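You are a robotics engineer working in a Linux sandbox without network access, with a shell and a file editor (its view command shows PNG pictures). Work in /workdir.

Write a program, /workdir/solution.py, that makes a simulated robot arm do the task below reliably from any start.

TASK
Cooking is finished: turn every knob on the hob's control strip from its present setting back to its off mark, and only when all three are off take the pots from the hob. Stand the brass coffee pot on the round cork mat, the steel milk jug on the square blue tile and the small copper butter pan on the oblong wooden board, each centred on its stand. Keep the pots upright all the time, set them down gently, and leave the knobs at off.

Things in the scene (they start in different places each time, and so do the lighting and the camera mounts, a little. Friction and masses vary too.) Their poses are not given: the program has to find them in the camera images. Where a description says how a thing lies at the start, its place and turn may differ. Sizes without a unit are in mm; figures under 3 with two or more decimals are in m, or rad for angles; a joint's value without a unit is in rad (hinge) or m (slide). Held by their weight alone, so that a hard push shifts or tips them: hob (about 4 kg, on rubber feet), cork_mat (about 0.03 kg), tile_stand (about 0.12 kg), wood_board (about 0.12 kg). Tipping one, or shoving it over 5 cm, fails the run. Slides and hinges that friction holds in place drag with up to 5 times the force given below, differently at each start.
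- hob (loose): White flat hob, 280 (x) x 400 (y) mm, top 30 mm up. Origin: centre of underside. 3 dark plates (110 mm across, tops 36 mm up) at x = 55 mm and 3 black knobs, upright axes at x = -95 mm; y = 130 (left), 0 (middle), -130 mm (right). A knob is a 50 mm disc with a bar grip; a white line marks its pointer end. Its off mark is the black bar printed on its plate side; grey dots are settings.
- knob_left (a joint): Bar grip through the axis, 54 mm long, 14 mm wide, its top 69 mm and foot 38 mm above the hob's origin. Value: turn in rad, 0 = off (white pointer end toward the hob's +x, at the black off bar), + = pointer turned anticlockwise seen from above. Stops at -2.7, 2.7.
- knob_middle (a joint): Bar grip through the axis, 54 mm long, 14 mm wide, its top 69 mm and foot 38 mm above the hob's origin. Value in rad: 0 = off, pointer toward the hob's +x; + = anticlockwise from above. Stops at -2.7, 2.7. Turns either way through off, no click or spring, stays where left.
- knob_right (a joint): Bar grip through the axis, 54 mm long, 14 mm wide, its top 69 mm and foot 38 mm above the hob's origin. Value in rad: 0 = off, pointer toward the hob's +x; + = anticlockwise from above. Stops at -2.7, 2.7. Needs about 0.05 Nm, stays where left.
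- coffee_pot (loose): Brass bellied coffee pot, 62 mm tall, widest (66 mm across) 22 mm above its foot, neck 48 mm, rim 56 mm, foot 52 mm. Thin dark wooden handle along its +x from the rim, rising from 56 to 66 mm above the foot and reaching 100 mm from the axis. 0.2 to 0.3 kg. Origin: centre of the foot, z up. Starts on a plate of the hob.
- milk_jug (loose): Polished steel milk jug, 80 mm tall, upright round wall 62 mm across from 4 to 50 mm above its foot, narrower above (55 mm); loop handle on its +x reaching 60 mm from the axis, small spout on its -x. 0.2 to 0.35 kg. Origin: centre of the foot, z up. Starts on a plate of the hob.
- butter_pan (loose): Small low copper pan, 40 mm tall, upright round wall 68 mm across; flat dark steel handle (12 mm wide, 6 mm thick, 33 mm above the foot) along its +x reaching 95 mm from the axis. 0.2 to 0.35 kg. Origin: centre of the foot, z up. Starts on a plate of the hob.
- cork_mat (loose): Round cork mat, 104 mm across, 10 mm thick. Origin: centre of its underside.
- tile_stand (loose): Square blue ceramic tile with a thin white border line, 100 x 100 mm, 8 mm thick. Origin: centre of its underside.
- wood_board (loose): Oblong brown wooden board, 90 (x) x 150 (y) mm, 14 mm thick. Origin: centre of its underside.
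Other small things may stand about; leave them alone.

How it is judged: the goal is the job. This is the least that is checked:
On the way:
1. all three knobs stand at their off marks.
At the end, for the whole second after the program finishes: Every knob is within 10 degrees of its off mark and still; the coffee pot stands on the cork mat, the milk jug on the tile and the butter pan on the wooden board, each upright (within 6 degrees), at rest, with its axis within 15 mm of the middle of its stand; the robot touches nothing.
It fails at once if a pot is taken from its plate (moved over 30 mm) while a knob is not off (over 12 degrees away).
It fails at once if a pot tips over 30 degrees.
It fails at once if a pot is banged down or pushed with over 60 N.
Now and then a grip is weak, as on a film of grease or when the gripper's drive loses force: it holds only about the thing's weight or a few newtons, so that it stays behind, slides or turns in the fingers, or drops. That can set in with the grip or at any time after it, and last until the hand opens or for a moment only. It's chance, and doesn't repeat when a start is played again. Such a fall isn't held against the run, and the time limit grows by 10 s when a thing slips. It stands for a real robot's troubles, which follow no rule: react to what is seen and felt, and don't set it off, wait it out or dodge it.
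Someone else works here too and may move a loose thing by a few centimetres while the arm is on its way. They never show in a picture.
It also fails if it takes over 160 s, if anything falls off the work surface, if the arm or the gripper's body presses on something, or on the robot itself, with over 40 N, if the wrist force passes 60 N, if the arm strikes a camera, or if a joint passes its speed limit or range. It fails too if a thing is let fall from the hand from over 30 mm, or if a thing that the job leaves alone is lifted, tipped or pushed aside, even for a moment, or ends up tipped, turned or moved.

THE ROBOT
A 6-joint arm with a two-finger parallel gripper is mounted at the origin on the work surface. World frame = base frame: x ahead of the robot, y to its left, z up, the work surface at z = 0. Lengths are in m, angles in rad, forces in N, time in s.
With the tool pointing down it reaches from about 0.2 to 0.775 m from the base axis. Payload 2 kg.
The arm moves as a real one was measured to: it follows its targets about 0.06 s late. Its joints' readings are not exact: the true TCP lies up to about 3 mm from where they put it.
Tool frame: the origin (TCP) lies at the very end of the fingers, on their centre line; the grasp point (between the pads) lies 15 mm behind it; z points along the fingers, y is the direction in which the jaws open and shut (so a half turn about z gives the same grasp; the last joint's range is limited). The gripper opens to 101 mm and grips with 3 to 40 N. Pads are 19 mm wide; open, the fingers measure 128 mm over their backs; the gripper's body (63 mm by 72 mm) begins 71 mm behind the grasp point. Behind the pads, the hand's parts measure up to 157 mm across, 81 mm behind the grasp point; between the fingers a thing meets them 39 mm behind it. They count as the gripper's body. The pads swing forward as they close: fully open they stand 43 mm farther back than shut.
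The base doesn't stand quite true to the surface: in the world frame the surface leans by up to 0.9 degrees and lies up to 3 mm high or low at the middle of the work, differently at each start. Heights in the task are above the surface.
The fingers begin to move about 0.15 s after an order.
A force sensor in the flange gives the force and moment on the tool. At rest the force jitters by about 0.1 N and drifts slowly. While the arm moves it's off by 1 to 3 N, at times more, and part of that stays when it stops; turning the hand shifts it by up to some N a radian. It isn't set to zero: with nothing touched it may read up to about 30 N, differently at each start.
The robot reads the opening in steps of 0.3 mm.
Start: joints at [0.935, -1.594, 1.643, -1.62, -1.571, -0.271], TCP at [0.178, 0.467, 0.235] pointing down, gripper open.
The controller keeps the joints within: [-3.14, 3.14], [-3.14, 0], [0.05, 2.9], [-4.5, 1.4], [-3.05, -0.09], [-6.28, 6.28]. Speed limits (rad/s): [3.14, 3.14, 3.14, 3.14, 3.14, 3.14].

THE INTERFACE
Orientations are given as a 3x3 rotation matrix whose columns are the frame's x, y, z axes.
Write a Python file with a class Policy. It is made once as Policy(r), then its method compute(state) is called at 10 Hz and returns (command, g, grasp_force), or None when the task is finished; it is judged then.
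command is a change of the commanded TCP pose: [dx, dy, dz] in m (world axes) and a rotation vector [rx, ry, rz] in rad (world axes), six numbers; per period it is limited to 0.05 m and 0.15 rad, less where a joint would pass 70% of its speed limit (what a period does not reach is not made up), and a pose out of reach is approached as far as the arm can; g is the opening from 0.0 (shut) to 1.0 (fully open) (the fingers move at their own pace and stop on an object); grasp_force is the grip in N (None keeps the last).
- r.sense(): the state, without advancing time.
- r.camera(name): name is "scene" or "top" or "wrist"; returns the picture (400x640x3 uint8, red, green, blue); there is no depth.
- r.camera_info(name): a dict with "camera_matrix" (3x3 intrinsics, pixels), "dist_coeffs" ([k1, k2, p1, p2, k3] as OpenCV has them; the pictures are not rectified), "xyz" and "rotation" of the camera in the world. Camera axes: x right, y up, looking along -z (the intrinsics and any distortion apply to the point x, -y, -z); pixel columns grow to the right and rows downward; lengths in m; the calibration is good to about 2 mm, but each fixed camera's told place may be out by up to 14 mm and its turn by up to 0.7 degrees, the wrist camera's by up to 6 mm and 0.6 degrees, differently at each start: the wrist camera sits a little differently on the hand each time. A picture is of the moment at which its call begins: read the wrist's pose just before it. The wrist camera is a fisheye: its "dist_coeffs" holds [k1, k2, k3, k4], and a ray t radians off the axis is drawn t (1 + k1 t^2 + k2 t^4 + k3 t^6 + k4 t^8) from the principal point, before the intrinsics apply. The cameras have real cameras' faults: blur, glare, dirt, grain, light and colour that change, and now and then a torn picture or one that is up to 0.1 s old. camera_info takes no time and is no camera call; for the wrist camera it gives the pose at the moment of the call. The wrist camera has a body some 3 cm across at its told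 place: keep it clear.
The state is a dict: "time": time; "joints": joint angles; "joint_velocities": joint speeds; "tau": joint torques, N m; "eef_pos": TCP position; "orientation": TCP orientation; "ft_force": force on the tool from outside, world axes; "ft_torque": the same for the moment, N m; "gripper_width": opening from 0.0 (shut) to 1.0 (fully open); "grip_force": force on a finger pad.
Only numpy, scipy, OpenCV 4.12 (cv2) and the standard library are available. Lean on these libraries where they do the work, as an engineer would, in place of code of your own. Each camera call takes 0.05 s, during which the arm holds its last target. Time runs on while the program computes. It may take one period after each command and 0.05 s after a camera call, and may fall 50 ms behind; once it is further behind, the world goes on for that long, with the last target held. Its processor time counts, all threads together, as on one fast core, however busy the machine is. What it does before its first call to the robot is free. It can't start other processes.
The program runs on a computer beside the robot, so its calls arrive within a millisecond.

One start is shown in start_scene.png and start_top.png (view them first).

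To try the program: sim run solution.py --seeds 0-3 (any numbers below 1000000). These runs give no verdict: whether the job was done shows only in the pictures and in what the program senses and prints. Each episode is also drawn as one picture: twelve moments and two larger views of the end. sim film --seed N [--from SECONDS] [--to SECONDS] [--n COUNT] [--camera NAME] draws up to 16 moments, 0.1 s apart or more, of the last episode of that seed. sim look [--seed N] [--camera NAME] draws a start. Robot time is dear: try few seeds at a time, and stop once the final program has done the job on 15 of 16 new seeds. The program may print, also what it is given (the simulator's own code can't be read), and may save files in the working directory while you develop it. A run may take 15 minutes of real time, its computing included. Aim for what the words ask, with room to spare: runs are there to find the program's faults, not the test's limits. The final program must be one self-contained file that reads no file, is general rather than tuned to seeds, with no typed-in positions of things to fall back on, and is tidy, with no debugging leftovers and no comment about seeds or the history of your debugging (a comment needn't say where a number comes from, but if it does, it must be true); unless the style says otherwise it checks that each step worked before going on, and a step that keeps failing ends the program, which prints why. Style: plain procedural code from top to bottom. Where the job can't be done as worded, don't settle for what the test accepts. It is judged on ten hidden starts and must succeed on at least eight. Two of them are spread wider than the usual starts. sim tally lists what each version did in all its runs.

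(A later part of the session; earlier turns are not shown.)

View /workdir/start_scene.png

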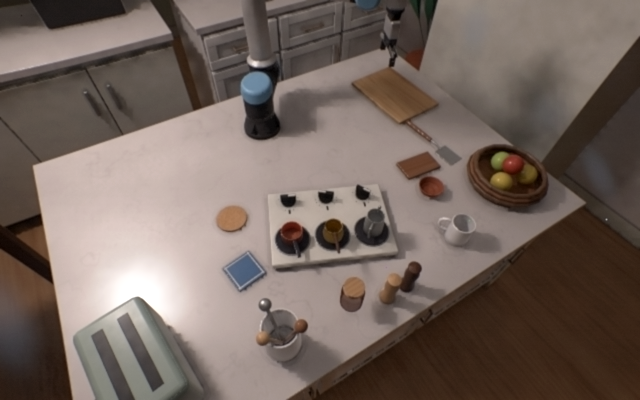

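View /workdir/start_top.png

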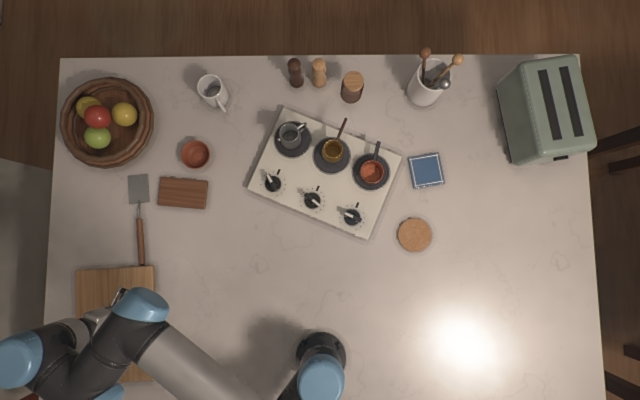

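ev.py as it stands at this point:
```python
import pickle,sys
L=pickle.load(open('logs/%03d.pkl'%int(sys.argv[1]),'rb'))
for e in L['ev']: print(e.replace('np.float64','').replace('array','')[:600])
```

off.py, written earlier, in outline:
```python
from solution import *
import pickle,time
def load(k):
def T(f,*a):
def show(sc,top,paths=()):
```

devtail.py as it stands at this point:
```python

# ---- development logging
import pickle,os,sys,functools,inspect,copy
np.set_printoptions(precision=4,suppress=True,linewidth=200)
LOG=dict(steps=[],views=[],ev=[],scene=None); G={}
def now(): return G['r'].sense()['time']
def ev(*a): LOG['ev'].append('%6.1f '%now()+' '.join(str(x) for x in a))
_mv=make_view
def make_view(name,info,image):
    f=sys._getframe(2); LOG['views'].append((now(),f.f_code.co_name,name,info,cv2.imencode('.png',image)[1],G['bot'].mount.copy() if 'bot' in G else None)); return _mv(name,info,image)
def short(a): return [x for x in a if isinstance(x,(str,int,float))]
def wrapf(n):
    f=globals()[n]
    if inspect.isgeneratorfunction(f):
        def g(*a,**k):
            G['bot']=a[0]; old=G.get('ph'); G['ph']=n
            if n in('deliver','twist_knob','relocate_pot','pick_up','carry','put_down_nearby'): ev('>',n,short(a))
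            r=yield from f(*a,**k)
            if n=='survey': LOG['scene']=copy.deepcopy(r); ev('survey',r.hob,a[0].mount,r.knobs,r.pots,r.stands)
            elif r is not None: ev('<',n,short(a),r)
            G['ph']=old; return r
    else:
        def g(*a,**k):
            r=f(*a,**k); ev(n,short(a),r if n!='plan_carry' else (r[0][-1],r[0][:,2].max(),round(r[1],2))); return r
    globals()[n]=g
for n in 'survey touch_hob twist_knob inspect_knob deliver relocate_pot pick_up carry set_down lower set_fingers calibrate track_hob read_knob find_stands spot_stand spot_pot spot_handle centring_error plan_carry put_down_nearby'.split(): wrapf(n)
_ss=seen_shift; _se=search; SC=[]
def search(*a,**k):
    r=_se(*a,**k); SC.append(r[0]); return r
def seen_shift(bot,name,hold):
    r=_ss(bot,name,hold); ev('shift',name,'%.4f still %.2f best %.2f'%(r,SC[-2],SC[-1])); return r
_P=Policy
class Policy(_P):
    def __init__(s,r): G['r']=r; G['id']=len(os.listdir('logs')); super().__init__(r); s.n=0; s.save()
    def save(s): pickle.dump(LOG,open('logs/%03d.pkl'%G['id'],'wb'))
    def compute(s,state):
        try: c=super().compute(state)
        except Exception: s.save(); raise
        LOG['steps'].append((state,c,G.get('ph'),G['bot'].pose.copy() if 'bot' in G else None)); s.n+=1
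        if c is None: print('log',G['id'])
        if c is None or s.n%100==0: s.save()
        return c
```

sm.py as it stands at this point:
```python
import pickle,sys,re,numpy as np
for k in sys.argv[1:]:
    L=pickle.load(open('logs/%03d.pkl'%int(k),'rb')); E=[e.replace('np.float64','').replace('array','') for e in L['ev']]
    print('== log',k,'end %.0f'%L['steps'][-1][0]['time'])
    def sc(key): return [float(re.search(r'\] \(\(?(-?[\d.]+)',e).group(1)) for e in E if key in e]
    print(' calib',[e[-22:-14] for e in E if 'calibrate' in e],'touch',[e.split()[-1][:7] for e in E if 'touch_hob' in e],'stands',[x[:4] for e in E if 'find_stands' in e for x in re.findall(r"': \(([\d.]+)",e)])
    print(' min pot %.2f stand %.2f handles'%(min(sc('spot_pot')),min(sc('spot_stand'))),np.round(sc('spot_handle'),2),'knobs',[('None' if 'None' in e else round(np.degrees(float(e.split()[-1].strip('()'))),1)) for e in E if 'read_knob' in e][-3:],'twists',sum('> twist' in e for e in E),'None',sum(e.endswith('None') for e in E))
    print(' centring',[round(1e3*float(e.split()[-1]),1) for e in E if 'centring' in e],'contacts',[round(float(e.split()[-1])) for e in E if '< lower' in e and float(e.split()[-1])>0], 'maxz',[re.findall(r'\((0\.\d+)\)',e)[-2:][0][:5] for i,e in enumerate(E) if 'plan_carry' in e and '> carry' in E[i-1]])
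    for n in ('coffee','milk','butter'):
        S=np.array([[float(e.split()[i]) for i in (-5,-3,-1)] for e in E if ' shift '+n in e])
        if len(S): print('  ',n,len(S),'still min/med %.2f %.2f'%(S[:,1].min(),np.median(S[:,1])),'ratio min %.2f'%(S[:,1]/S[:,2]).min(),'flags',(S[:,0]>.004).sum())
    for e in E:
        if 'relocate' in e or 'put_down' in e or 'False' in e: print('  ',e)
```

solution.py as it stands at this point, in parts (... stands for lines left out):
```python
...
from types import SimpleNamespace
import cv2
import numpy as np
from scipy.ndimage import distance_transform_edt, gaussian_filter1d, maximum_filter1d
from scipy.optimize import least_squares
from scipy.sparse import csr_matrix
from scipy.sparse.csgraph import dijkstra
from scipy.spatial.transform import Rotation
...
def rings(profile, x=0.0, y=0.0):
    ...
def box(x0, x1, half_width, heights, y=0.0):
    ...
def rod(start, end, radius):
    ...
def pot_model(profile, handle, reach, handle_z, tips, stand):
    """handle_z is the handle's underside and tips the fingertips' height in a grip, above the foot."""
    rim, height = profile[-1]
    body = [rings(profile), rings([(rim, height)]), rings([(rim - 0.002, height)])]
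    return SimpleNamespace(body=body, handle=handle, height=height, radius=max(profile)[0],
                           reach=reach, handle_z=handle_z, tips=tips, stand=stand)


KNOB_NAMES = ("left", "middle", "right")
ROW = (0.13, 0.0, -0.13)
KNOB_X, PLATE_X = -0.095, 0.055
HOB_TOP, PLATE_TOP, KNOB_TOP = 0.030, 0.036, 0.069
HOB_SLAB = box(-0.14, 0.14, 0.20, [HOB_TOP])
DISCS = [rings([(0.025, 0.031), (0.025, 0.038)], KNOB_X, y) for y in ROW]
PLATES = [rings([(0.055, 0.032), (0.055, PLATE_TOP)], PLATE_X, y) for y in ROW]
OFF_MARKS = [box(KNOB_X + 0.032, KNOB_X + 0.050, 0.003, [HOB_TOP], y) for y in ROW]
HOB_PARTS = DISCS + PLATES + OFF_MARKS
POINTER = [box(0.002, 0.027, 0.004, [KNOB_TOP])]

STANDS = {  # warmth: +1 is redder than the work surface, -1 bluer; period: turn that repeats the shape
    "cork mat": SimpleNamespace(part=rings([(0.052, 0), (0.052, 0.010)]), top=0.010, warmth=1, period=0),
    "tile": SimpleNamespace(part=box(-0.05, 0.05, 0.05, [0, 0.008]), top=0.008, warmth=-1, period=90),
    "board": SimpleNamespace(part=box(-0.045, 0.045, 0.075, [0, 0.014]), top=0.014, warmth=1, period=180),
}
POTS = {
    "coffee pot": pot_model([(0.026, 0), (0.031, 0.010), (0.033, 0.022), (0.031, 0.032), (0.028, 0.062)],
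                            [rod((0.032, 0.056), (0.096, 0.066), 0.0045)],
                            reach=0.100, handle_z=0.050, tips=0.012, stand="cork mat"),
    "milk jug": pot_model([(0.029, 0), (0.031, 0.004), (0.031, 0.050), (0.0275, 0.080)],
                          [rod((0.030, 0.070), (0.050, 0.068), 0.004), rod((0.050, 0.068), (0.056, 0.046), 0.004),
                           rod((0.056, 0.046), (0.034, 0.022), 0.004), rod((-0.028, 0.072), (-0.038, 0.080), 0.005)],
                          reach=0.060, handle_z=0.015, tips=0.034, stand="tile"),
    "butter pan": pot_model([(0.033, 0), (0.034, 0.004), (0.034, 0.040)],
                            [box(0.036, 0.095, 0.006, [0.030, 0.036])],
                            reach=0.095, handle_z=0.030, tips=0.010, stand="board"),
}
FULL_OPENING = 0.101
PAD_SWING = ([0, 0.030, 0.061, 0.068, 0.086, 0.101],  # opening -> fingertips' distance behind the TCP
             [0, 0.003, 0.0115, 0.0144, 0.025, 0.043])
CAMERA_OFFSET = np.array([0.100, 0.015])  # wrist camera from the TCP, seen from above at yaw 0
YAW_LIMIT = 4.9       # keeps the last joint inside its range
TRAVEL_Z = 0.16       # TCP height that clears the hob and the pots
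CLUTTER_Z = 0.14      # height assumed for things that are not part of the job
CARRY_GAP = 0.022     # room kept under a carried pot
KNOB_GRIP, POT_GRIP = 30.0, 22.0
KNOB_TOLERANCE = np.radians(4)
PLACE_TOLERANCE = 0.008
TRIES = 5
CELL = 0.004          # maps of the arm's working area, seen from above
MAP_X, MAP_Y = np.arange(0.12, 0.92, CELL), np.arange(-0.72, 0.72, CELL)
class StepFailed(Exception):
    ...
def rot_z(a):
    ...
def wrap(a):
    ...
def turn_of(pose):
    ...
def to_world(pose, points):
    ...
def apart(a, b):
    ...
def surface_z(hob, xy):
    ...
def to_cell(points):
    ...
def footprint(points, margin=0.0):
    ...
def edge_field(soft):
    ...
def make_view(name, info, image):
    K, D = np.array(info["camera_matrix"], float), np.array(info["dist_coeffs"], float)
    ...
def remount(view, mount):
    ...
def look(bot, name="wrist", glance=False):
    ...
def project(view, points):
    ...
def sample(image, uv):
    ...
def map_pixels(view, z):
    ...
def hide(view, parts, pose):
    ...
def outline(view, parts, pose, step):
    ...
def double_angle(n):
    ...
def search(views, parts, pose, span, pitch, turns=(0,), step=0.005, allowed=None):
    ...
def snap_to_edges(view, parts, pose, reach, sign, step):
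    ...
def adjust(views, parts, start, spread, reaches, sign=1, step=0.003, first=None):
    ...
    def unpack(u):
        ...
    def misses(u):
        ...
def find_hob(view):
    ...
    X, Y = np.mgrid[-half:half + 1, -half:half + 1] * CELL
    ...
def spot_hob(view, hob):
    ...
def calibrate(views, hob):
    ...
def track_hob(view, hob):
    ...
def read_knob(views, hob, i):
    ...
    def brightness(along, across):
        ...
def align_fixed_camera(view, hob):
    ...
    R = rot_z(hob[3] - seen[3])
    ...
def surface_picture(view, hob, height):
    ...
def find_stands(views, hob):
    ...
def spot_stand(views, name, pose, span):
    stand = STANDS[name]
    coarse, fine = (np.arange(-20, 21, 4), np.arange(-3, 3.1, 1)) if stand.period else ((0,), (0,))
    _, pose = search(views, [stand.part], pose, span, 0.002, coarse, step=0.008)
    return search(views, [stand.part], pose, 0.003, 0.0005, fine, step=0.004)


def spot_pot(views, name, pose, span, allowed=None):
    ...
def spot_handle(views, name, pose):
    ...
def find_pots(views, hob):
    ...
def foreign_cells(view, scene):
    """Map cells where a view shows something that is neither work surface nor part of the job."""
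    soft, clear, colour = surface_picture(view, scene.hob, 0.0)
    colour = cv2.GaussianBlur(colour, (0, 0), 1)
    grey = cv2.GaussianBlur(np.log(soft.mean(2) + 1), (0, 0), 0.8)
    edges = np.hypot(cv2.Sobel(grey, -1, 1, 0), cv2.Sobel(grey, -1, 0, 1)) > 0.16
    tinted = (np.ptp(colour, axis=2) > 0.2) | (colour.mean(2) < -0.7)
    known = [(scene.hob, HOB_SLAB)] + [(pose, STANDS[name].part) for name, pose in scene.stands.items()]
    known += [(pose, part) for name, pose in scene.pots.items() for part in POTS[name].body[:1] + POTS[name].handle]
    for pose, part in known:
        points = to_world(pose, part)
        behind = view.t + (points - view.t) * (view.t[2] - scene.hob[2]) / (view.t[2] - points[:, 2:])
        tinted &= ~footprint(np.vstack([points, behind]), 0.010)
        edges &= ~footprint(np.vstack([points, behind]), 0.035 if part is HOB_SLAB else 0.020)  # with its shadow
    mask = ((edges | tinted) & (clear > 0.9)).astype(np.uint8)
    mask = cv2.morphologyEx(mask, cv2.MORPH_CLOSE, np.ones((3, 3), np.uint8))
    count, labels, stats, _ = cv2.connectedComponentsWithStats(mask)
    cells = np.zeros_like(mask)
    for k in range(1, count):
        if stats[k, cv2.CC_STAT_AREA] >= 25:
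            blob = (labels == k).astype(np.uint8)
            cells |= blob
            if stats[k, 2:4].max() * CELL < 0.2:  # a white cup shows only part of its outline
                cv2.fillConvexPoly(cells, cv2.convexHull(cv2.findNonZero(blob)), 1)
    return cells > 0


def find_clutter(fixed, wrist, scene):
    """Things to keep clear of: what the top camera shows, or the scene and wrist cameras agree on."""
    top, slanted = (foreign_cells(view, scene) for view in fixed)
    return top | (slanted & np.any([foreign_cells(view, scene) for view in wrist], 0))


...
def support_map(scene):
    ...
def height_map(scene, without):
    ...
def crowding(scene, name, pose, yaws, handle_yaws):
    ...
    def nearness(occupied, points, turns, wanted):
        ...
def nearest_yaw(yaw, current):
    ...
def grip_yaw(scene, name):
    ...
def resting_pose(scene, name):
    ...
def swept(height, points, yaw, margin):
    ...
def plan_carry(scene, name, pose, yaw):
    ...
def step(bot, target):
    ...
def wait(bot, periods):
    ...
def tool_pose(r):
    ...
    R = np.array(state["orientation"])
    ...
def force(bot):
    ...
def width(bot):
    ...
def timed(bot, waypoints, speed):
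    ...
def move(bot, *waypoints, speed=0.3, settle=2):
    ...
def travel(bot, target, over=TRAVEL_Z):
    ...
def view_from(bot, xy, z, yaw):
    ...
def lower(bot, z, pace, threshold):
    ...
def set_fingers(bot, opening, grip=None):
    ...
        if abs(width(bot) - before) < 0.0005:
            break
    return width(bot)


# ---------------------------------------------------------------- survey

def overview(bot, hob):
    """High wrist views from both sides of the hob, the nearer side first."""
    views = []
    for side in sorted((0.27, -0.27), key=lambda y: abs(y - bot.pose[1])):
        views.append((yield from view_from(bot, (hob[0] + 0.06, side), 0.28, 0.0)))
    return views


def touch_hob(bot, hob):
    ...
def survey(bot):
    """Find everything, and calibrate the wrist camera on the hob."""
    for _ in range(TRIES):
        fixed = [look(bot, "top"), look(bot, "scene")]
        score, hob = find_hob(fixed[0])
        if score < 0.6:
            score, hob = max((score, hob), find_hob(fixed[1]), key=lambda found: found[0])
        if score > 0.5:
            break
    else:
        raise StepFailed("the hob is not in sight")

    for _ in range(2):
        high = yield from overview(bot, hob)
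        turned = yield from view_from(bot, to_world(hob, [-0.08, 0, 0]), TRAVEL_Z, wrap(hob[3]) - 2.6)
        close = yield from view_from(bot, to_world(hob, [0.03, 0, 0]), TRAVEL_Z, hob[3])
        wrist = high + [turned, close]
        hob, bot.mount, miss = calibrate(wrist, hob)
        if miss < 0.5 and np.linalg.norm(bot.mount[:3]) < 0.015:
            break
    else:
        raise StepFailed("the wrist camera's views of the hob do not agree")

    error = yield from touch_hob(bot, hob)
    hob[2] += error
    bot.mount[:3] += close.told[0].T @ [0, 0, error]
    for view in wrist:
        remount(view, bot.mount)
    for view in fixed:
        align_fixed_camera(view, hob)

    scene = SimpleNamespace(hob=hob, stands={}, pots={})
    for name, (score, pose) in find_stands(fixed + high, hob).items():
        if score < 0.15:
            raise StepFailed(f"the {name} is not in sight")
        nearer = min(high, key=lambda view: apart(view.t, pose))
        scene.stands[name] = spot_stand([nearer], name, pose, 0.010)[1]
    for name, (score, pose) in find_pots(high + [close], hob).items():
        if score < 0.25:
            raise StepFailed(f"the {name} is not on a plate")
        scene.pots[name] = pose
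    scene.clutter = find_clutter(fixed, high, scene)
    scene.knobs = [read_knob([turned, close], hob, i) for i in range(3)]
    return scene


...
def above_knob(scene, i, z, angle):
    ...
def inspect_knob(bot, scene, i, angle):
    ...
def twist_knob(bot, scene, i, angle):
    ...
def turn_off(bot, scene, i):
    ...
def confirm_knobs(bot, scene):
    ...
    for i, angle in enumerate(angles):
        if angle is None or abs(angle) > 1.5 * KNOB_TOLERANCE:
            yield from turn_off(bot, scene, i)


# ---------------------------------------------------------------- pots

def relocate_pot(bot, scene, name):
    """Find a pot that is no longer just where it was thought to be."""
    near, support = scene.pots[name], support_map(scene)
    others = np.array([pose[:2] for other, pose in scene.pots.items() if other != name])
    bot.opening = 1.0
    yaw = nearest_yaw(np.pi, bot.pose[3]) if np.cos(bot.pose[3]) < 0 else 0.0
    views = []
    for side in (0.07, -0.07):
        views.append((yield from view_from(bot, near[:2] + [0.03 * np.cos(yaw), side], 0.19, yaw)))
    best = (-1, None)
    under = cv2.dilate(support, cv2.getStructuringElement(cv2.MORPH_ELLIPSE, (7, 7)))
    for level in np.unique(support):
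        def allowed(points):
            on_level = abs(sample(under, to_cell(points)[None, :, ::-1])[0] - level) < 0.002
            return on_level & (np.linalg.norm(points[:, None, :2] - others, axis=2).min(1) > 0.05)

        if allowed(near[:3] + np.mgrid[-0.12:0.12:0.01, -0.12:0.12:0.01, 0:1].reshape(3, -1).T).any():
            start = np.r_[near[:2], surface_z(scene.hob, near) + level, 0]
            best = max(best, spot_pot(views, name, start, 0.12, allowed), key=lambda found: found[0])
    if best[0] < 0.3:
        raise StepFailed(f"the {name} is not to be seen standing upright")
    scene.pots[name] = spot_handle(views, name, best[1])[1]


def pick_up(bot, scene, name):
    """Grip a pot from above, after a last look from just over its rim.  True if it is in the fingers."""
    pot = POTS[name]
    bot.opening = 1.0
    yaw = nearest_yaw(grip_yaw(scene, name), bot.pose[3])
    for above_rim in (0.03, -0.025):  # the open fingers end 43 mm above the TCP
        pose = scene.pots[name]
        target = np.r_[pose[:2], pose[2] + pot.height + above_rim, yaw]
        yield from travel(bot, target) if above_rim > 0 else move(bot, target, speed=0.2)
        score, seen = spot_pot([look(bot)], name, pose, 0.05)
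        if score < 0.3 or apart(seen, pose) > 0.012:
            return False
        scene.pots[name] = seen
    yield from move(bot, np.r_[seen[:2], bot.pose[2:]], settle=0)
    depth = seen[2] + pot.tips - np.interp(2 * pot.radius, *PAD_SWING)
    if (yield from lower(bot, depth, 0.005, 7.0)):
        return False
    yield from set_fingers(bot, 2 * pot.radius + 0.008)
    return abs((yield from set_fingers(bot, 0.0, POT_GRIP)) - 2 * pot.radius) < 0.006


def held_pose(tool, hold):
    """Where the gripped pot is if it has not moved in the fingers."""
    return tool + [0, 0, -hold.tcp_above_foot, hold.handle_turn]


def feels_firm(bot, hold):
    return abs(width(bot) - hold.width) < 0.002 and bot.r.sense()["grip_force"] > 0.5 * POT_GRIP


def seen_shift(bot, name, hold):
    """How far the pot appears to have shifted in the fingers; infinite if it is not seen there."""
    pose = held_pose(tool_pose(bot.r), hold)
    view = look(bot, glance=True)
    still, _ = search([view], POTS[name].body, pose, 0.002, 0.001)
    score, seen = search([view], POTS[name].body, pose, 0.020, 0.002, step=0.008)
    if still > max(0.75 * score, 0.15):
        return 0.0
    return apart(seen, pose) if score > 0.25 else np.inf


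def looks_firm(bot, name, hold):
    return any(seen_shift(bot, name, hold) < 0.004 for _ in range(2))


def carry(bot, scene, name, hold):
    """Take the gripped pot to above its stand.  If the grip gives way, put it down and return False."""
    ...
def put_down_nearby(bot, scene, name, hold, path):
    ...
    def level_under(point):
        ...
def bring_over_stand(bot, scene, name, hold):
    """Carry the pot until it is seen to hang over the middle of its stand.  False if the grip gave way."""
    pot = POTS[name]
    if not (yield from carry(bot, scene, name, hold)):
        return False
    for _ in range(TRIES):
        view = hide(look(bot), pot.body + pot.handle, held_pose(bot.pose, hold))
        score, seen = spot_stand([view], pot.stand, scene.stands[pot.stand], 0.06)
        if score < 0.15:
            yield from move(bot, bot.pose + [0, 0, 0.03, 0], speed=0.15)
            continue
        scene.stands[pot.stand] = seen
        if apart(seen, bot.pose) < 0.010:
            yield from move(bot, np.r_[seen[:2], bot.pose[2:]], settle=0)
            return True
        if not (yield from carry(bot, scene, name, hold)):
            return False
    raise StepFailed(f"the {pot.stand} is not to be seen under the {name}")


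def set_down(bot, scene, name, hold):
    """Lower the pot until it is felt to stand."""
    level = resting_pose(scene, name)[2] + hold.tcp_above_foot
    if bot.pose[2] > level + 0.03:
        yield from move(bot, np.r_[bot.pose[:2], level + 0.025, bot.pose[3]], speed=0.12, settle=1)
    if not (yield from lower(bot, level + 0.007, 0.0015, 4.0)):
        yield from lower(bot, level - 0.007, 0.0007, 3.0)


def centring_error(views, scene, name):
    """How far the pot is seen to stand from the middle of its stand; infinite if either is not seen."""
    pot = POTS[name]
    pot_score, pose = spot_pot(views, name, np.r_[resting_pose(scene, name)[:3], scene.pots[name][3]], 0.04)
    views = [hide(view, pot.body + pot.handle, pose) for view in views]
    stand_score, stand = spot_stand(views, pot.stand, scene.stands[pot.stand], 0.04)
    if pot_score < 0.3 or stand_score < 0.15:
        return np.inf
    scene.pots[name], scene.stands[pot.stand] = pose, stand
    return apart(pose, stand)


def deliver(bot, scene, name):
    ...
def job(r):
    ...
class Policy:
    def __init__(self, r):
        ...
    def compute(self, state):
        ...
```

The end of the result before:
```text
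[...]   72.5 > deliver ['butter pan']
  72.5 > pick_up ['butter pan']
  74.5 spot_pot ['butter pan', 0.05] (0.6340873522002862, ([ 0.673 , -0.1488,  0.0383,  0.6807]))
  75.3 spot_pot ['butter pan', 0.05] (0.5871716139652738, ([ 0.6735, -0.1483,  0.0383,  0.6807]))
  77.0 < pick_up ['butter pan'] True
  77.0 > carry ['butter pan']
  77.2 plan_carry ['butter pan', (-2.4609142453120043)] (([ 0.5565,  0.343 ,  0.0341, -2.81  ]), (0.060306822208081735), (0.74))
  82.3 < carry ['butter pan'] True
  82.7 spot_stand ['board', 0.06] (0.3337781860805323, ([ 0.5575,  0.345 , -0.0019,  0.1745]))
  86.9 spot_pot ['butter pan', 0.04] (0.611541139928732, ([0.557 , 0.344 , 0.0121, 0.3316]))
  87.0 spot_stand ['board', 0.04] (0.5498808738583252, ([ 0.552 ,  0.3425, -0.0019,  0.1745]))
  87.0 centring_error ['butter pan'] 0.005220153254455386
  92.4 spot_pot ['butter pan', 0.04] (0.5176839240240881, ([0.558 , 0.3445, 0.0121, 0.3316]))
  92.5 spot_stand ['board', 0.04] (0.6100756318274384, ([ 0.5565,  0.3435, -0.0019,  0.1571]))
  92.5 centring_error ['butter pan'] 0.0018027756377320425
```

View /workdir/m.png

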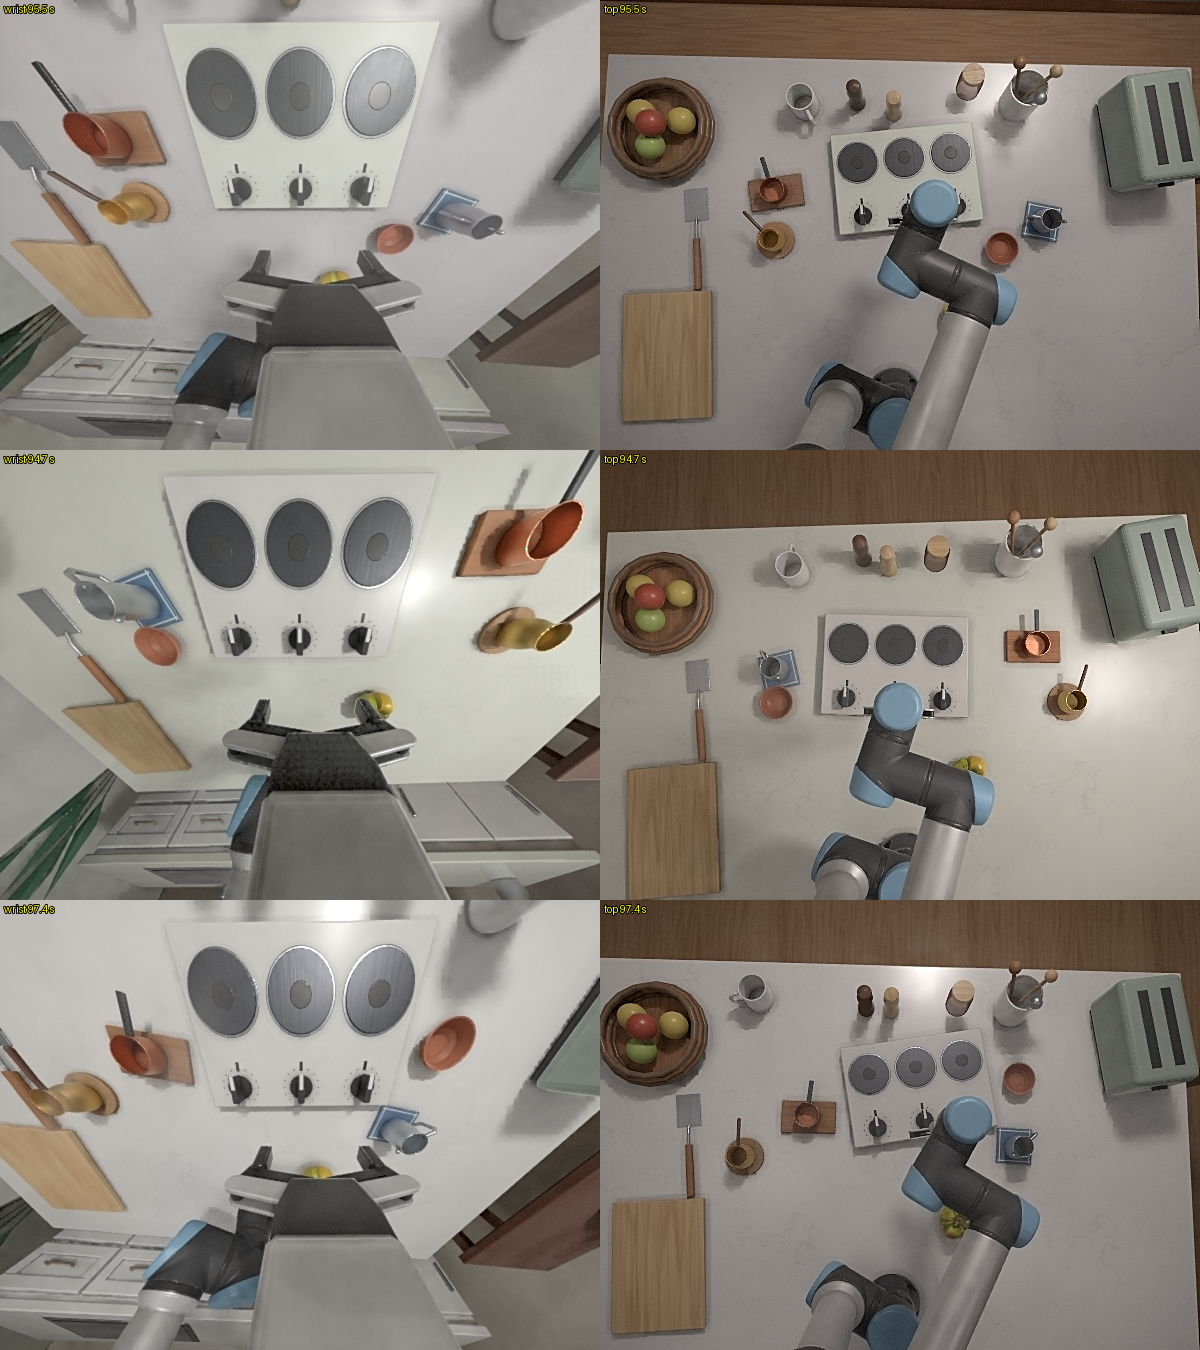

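```bash
cd /workdir; export OMP_NUM_THREADS=1 OPENBLAS_NUM_THREADS=1; python3 ev.py 3 | grep spot_pot | cut -c1-120; cat > t5.py <<'E'
from off import *
def views(k):
    L=pickle.load(open('logs/%03d.pkl'%k,'rb')); out=[]
    return L,L['views']
def mk(e,m=None):
    v=make_view(e[2],e[3],cv2.imdecode(e[4],1))
    if e[2]=='wrist': remount(v,e[5] if m is None else m)
    return v
def draw(v,parts,pose,s=3):
    im=cv2.resize((255*(v.soft[...,::-1]/16)**1.4).clip(0,255).astype(np.uint8),None,fx=s,fy=s,interpolation=cv2.INTER_CUBIC)
    for u in outline(v,parts,pose,.003)[1]:
        x,y=np.round((u+.5)*s-.5).astype(int)
        if 0<=x<im.shape[1] and 0<=y<im.shape[0]: im[y,x]=(0,255,0)
    im=cv2.copyMakeBorder(im,200,200,200,200,0); u=(project(v,pose[:3]+[.01,0,.04])*s).astype(int)+200
    return im[u[1]-150:u[1]+150,u[0]-150:u[0]+150]
if __name__=='__main__':
  I=[];M=[]
  for k in range(4):
    L,E=views(k); sc=L['scene']; m=E[-1][5]; V=[mk(E[i],m) for i in (2,3,5)]
    p=sc.pots['milk jug']; a=np.arange(-180,180,3)
    s=np.array([search(V,POTS['milk jug'].handle,p,0,1,[t],.003)[0] for t in a]); print(k,s.max().round(2),s[abs(a)>20].max().round(2),a[abs(a)>20][s[abs(a)>20].argmax()])
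    I.append(np.hstack([draw(v,POTS['milk jug'].handle,p) for v in V]))
    top=mk(E[0]); align_fixed_camera(top,sc.hob); M.append(show(sc,top,plans(sc))[50:350])
  cv2.imwrite('m.png',np.hstack([np.vstack(I),np.vstack(M)]))
E
python3 t5.py
```

View /workdir/m.png

```text
  17.3 spot_pot ['coffee pot', 0.036] (0.6679693417684163, ([0.6293, 0.0659, 0.0358, 0.    ]))
  17.4 spot_pot ['milk jug', 0.036] (0.5703356611233316, ([ 0.6428, -0.0573,  0.0359,  0.    ]))
  17.6 spot_pot ['butter pan', 0.036] (0.7062871273244369, ([ 0.6627, -0.1935,  0.0361,  0.    ]))
  44.9 spot_pot ['coffee pot', 0.05] (0.6175571956287385, ([ 0.6293,  0.0669,  0.0358, -0.0524]))
  45.8 spot_pot ['coffee pot', 0.05] (0.5696275817459143, ([ 0.6283,  0.0669,  0.0358, -0.0524]))
  56.7 spot_pot ['coffee pot', 0.04] (0.5648463606546584, ([ 0.391 ,  0.4095,  0.0125, -0.0524]))
  59.6 spot_pot ['milk jug', 0.05] (0.5250022528896747, ([ 0.6418, -0.0573,  0.0359, -0.1571]))
  60.5 spot_pot ['milk jug', 0.05] (0.5463332257756298, ([ 0.6413, -0.0568,  0.0359, -0.1571]))
  74.7 spot_pot ['milk jug', 0.04] (0.5459437906737081, ([ 0.4235, -0.341 ,  0.0131, -0.8552]))
  76.8 spot_pot ['butter pan', 0.05] (0.5914525424663694, ([ 0.6617, -0.193 ,  0.0361, -0.1047]))
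  77.7 spot_pot ['butter pan', 0.05] (0.5943413181882524, ([ 0.6622, -0.1925,  0.0361, -0.1047]))
  88.7 spot_pot ['butter pan', 0.04] (0.5925248963480709, ([ 0.5035,  0.235 ,  0.0152, -0.1047]))
  94.3 spot_pot ['coffee pot', 0.04] (0.33095830150462235, ([ 0.3935,  0.4085,  0.0125, -0.0524]))
  94.4 spot_pot ['milk jug', 0.04] (0.5647552452388651, ([ 0.4265, -0.3405,  0.0131, -0.8552]))
  94.4 spot_pot ['butter pan', 0.04] (0.5817889687869917, ([ 0.505 ,  0.2365,  0.0152, -0.1047]))
0 0.19 -0.01 165
milk jug 0.46 40 0.057 -180
coffee pot 1.05 70 0.058 -180
butter pan 0.67 48 0.058 180
1 0.17 0.02 -177
coffee pot 0.42 31 0.058 -180
milk jug 1.41 48 0.094 -180
butter pan 0.74 53 0.06 -180
2 0.15 0.0 -24
coffee pot 0.47 39 0.06 -180
butter pan 0.5 43 0.06 -180
milk jug 2.57 36 0.16 -180
3 0.17 -0.02 177
coffee pot 0.53 40 0.059 -180
milk jug 1.04 74 0.06 -180
butter pan 0.65 47 0.059 -180
```

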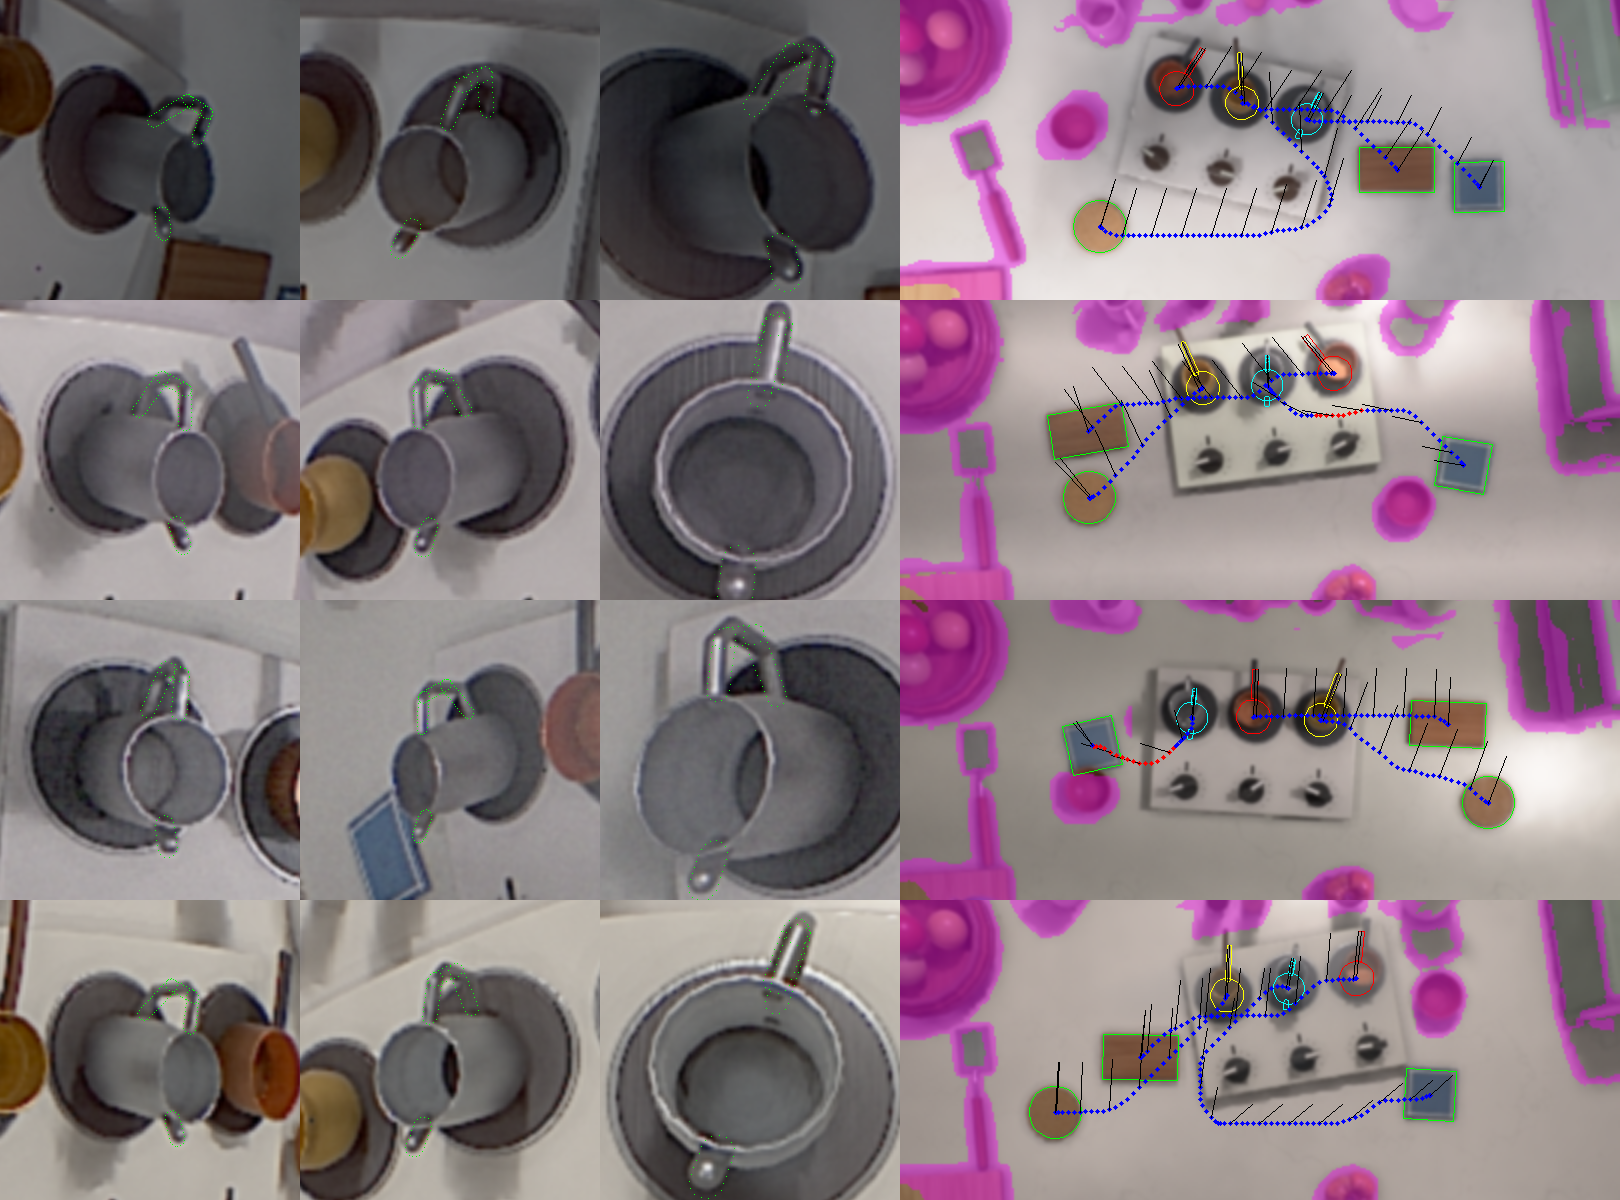

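```bash
cd /workdir; export OMP_NUM_THREADS=1 OPENBLAS_NUM_THREADS=1; cat > t6.py <<'E'
from t5 import *
L,E=views(3); sc=L['scene']; a,b=mk(E[0]),mk(E[1])
align_fixed_camera(a,sc.hob);align_fixed_camera(b,sc.hob)
x=np.arange(.95,.55,-.001);y=np.arange(.4,-.4,-.001);R=[]
for z in (.04,.09,.12,.15,.2,.24):
    P=np.stack(np.broadcast_arrays(x[:,None],y[None],z),-1)
    g=[sample(v.soft,project(v,P)).mean(2) for v in (a,b)]; g=[(q/q.mean())**2*120 for q in g]
    im=np.dstack([g[0],g[0],g[1]]).clip(0,255).astype(np.uint8).copy(); cv2.putText(im,str(z),(5,25),0,1,(0,255,0),2); R.append(im)
cv2.imwrite('m.png',np.vstack([np.hstack(R[i:i+2]) for i in (0,2,4)]))
E
python3 t6.py; python3 - <<'E'
s=open('solution.py').read()
def rep(a,b):
    global s
    assert a in s,a
    s=s.replace(a,b)
rep('''    edges = np.hypot(cv2.Sobel(grey, -1, 1, 0), cv2.Sobel(grey, -1, 0, 1)) > 0.16
    tinted = (np.ptp(colour, axis=2) > 0.2) | (colour.mean(2) < -0.7)
''','''    shaded = (np.hypot(cv2.Sobel(grey, -1, 1, 0), cv2.Sobel(grey, -1, 0, 1)) > 0.16) | (colour.mean(2) < -0.7)
    tinted = np.ptp(colour, axis=2) > 0.2
''')
rep("        edges &= ~footprint(","        shaded &= ~footprint(")
rep("((edges | tinted)","((shaded | tinted)")
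rep('''    return top | (slanted & np.any([foreign_cells(view, scene) for view in wrist], 0))
''','''    clutter = top | (slanted & np.any([foreign_cells(view, scene) for view in wrist], 0))
    for name, pose in scene.stands.items():  # a close neighbour's blur spills onto the stand
        clutter &= ~footprint(to_world(pose, STANDS[name].part), 0.006)
    return clutter
''')
rep('''    return search(views, [stand.part], pose, 0.003, 0.0005, fine, step=0.004)''','''    top_face = stand.part[stand.part[:, 2] > 0]
    return search(views, [stand.part, top_face], pose, 0.006, 0.001, fine, step=0.004)''')
rep("rod((0.030, 0.070), (0.050, 0.068), 0.004), rod((0.050, 0.068), (0.056, 0.046), 0.004),\n                           rod((0.056, 0.046), (0.034, 0.022), 0.004), rod((-0.028, 0.072), (-0.038, 0.080), 0.005)]",
    "rod((0.030, 0.071), (0.052, 0.069), 0.004), rod((0.052, 0.069), (0.056, 0.044), 0.004),\n                           rod((0.056, 0.044), (0.034, 0.022), 0.004), rod((-0.030, 0.074), (-0.038, 0.082), 0.005)]")
a=s.index('def relocate_pot'); b=s.index('def held_pose')
s=s[:a]+'''def relocate_pot(bot, scene, name):
    """Find a pot that is no longer just where it was thought to be.  Returns the views used."""
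    near, support = scene.pots[name], support_map(scene)
    others = np.array([pose[:2] for other, pose in scene.pots.items() if other != name])
    under = cv2.dilate(support, cv2.getStructuringElement(cv2.MORPH_ELLIPSE, (11, 11)))
    around = near[:3] + np.mgrid[-0.12:0.12:0.01, -0.12:0.12:0.01, 0:1].reshape(3, -1).T

    def places_at(level):
        def allowed(points):
            on_level = abs(sample(under, to_cell(points)[None, :, ::-1])[0] - level) < 0.001
            return on_level & (np.linalg.norm(points[:, None, :2] - others, axis=2).min(1) > 0.05)
        return allowed

    bot.opening = 1.0
    for yaw in (bot.pose[3], nearest_yaw(0.0, bot.pose[3])):
        views = []
        for side in (0.06, -0.06):
            yield from travel(bot, np.r_[near[:2] + [-0.02, side], 0.21, yaw])
            views.append(look(bot))
        fits = [spot_pot(views, name, np.r_[near[:2], surface_z(scene.hob, near) + level, 0], 0.12, places_at(level))
                for level in np.unique(support) if places_at(level)(around).any()]
        score, pose = max(fits, key=lambda fit: fit[0])
        if score > POT_SEEN:
            scene.pots[name] = spot_handle(views, name, pose)[1]
            return views
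    raise StepFailed(f"the {name} is not to be seen standing upright")


def update_neighbours(view, scene, name):
    """Note whether another pot in view has been moved, so that the carry keeps clear of it."""
    for other, pose in scene.pots.items():
        if other != name and apart(pose, scene.pots[name]) < 0.2:
            score, seen = spot_pot([view], other, pose, 0.05)
            if score > 0.45:
                scene.pots[other] = seen


def pick_up(bot, scene, name):
    """Grip a pot from above, after a last look from just over its rim.  True if it is in the fingers."""
    pot = POTS[name]
    bot.opening = 1.0
    yaw = nearest_yaw(grip_yaw(scene, name), bot.pose[3])
    for above_rim in (0.03, -0.025):  # the open fingers end 43 mm above the TCP
        pose = scene.pots[name]
        target = np.r_[pose[:2], pose[2] + pot.height + above_rim, yaw]
        yield from travel(bot, target) if above_rim > 0 else move(bot, target, speed=0.2)
        view = look(bot)
        score, seen = spot_pot([view], name, pose, 0.05)
        if score < POT_SEEN or apart(seen, pose) > 0.012:
            return False
        scene.pots[name] = seen
        if above_rim > 0:
            update_neighbours(view, scene, name)
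    yield from move(bot, np.r_[seen[:2], bot.pose[2:]], settle=0)
    depth = seen[2] + pot.tips - np.interp(2 * pot.radius, *PAD_SWING)
    if (yield from lower(bot, depth, 0.005, 7.0)):
        return False
    yield from set_fingers(bot, 2 * pot.radius + 0.008)
    return abs((yield from set_fingers(bot, 0.0, POT_GRIP)) - 2 * pot.radius) < 0.006


'''+s[b:]
a=s.index('def seen_shift'); b=s.index('def looks_firm')
s=s[:a]+'''def note_hold(bot, scene, name):
    """How the pot sits in the fingers just after the grip, to compare with later."""
    pose = scene.pots[name]
    score, _ = search([look(bot)], POTS[name].body, pose, 0.002, 0.001)
    return SimpleNamespace(tcp_above_foot=bot.pose[2] - pose[2], handle_turn=pose[3] - bot.pose[3],
                           width=width(bot), score=score)


def seen_shift(bot, name, hold):
    """How far the pot appears to have shifted in the fingers; infinite if it is not seen there."""
    pose = held_pose(tool_pose(bot.r), hold)
    view = look(bot, glance=True)
    still, _ = search([view], POTS[name].body, pose, 0.002, 0.001)
    score, seen = search([view], POTS[name].body, pose, 0.020, 0.002, step=0.008)
    if still > max(0.7 * score, 0.55 * hold.score):
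        return 0.0
    return apart(seen, pose) if score > 0.7 * hold.score else np.inf


'''+s[b:]
a=s.index('def centring_error'); b=s.index('class Policy')
s=s[:a]+'''def let_go(bot):
    """Open only as far as needed, and rise clear."""
    yield from set_fingers(bot, width(bot) + 0.022)
    yield from move(bot, np.r_[bot.pose[:2], max(bot.pose[2], 0.14), bot.pose[3]], speed=0.2)


def is_centred(views, scene, name):
    """Whether the pot is seen upright on the middle of its stand."""
    pot = POTS[name]
    pot_score, pose = spot_pot(views, name, np.r_[resting_pose(scene, name)[:3], scene.pots[name][3]], 0.04)
    if pot_score < POT_SEEN:
        return False
    views = [hide(view, pot.body + pot.handle, pose) for view in views]
    stand_score, stand = spot_stand(views, pot.stand, scene.stands[pot.stand], 0.04)
    if stand_score < STAND_SEEN:
        return False
    scene.stands[pot.stand] = stand
    if apart(pose, stand) > PLACE_TOLERANCE:
        return False
    scene.pots[name] = pose
    print(f"The {name} stands {1000 * apart(pose, stand):.1f} mm from the middle of the {pot.stand}.")
    return True


def deliver(bot, scene, name):
    """Stand a pot on the middle of its stand, starting over from wherever it is after a mishap."""
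    for _ in range(TRIES):
        arrived = False
        if (yield from pick_up(bot, scene, name)):
            hold = note_hold(bot, scene, name)
            arrived = yield from bring_over_stand(bot, scene, name, hold)
            if arrived:
                yield from set_down(bot, scene, name, hold)
            scene.pots[name] = held_pose(bot.pose, hold)
        yield from let_go(bot)
        if arrived and is_centred([look(bot)], scene, name):
            return
        print(f"The {name} has moved or slipped; looking for it again.")
        if is_centred((yield from relocate_pot(bot, scene, name)), scene, name):
            return
    raise StepFailed(f"the {name} could not be stood on the {POTS[name].stand}")


def confirm_pot(bot, scene, name):
    """Look at a delivered pot once more, and put it right if it is off the middle."""
    yield from travel(bot, np.r_[scene.pots[name][:2], TRAVEL_Z, bot.pose[3]])
    if not is_centred([look(bot)], scene, name):
        if not is_centred((yield from relocate_pot(bot, scene, name)), scene, name):
            yield from deliver(bot, scene, name)


# ---------------------------------------------------------------- the job

def job(r):
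    bot = SimpleNamespace(r=r, pose=tool_pose(r), opening=1.0, grip=POT_GRIP, mount=np.zeros(6))
    scene = yield from survey(bot)

    for i in range(3):
        yield from turn_off(bot, scene, i)
    yield from confirm_knobs(bot, scene)
    print("All three knobs are off.")

    waiting, delivered = list(POTS), []
    while waiting:
        name = min(waiting, key=lambda n: plan_carry(scene, n, scene.pots[n], wrap(grip_yaw(scene, n)))[1])
        yield from deliver(bot, scene, name)
        waiting.remove(name)
        delivered.append(name)

    for name in sorted(delivered[:-1], key=lambda n: apart(scene.pots[n], bot.pose)):
        yield from confirm_pot(bot, scene, name)
    yield from confirm_knobs(bot, scene)
    print("Done: the knobs are off and each pot is on its stand.")


'''+s[b:]
rep("TRIES = 5\n","POT_SEEN, STAND_SEEN = 0.35, 0.15  # share of an outline that must show\nTRIES = 5\n")
rep("        if score < 0.15:\n            raise","        if score < STAND_SEEN:\n            raise")
rep("        if score < 0.15:\n            yield","        if score < STAND_SEEN:\n            yield")
rep("    if not (yield from lower(bot, level + 0.007, 0.0015, 4.0)):","    if width(bot) > POTS[name].radius and not (yield from lower(bot, level + 0.007, 0.0015, 4.0)):")
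rep('''def overview(bot, hob):
    """High wrist views from both sides of the hob, the nearer side first."""''','''def overview(bot, hob):
    """High wrist views from both sides of the hob, the nearer side first."""''')
open('solution.py','w').write(s)
s=open('devtail.py').read()
s=s.replace("centring_error plan","is_centred note_hold plan").replace("elif r is not None: ev('<',n,short(a),r)","elif r is not None: ev('<',n,short(a),r if n!='relocate_pot' else a[1].pots[a[2]])")
open('devtail.py','w').write(s)
s=open('sm.py').read()
s=s.replace("' centring',[round(1e3*float(e.split()[-1]),1) for e in E if 'centring' in e],","' ref',[e.split('score=')[1][:4] for e in E if 'note_hold' in e],")
open('sm.py','w').write(s)
E
python3 t5.py; cp m.png m1.png; python3 t6.py
```

View /workdir/m.png

```text
0 0.19 0.01 162
milk jug 0.46 40 0.057 -180
coffee pot 1.05 70 0.058 -180
butter pan 0.67 48 0.058 180
1 0.22 0.04 -177
coffee pot 0.42 31 0.058 -180
milk jug 1.41 48 0.094 -180
butter pan 0.74 53 0.06 -180
2 0.2 0.02 -21
coffee pot 0.47 39 0.06 -180
butter pan 0.5 43 0.06 -180
milk jug 2.57 36 0.16 -180
3 0.2 -0.01 63
coffee pot 0.53 40 0.059 -180
milk jug 1.04 74 0.06 -180
butter pan 0.65 47 0.059 -180
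```

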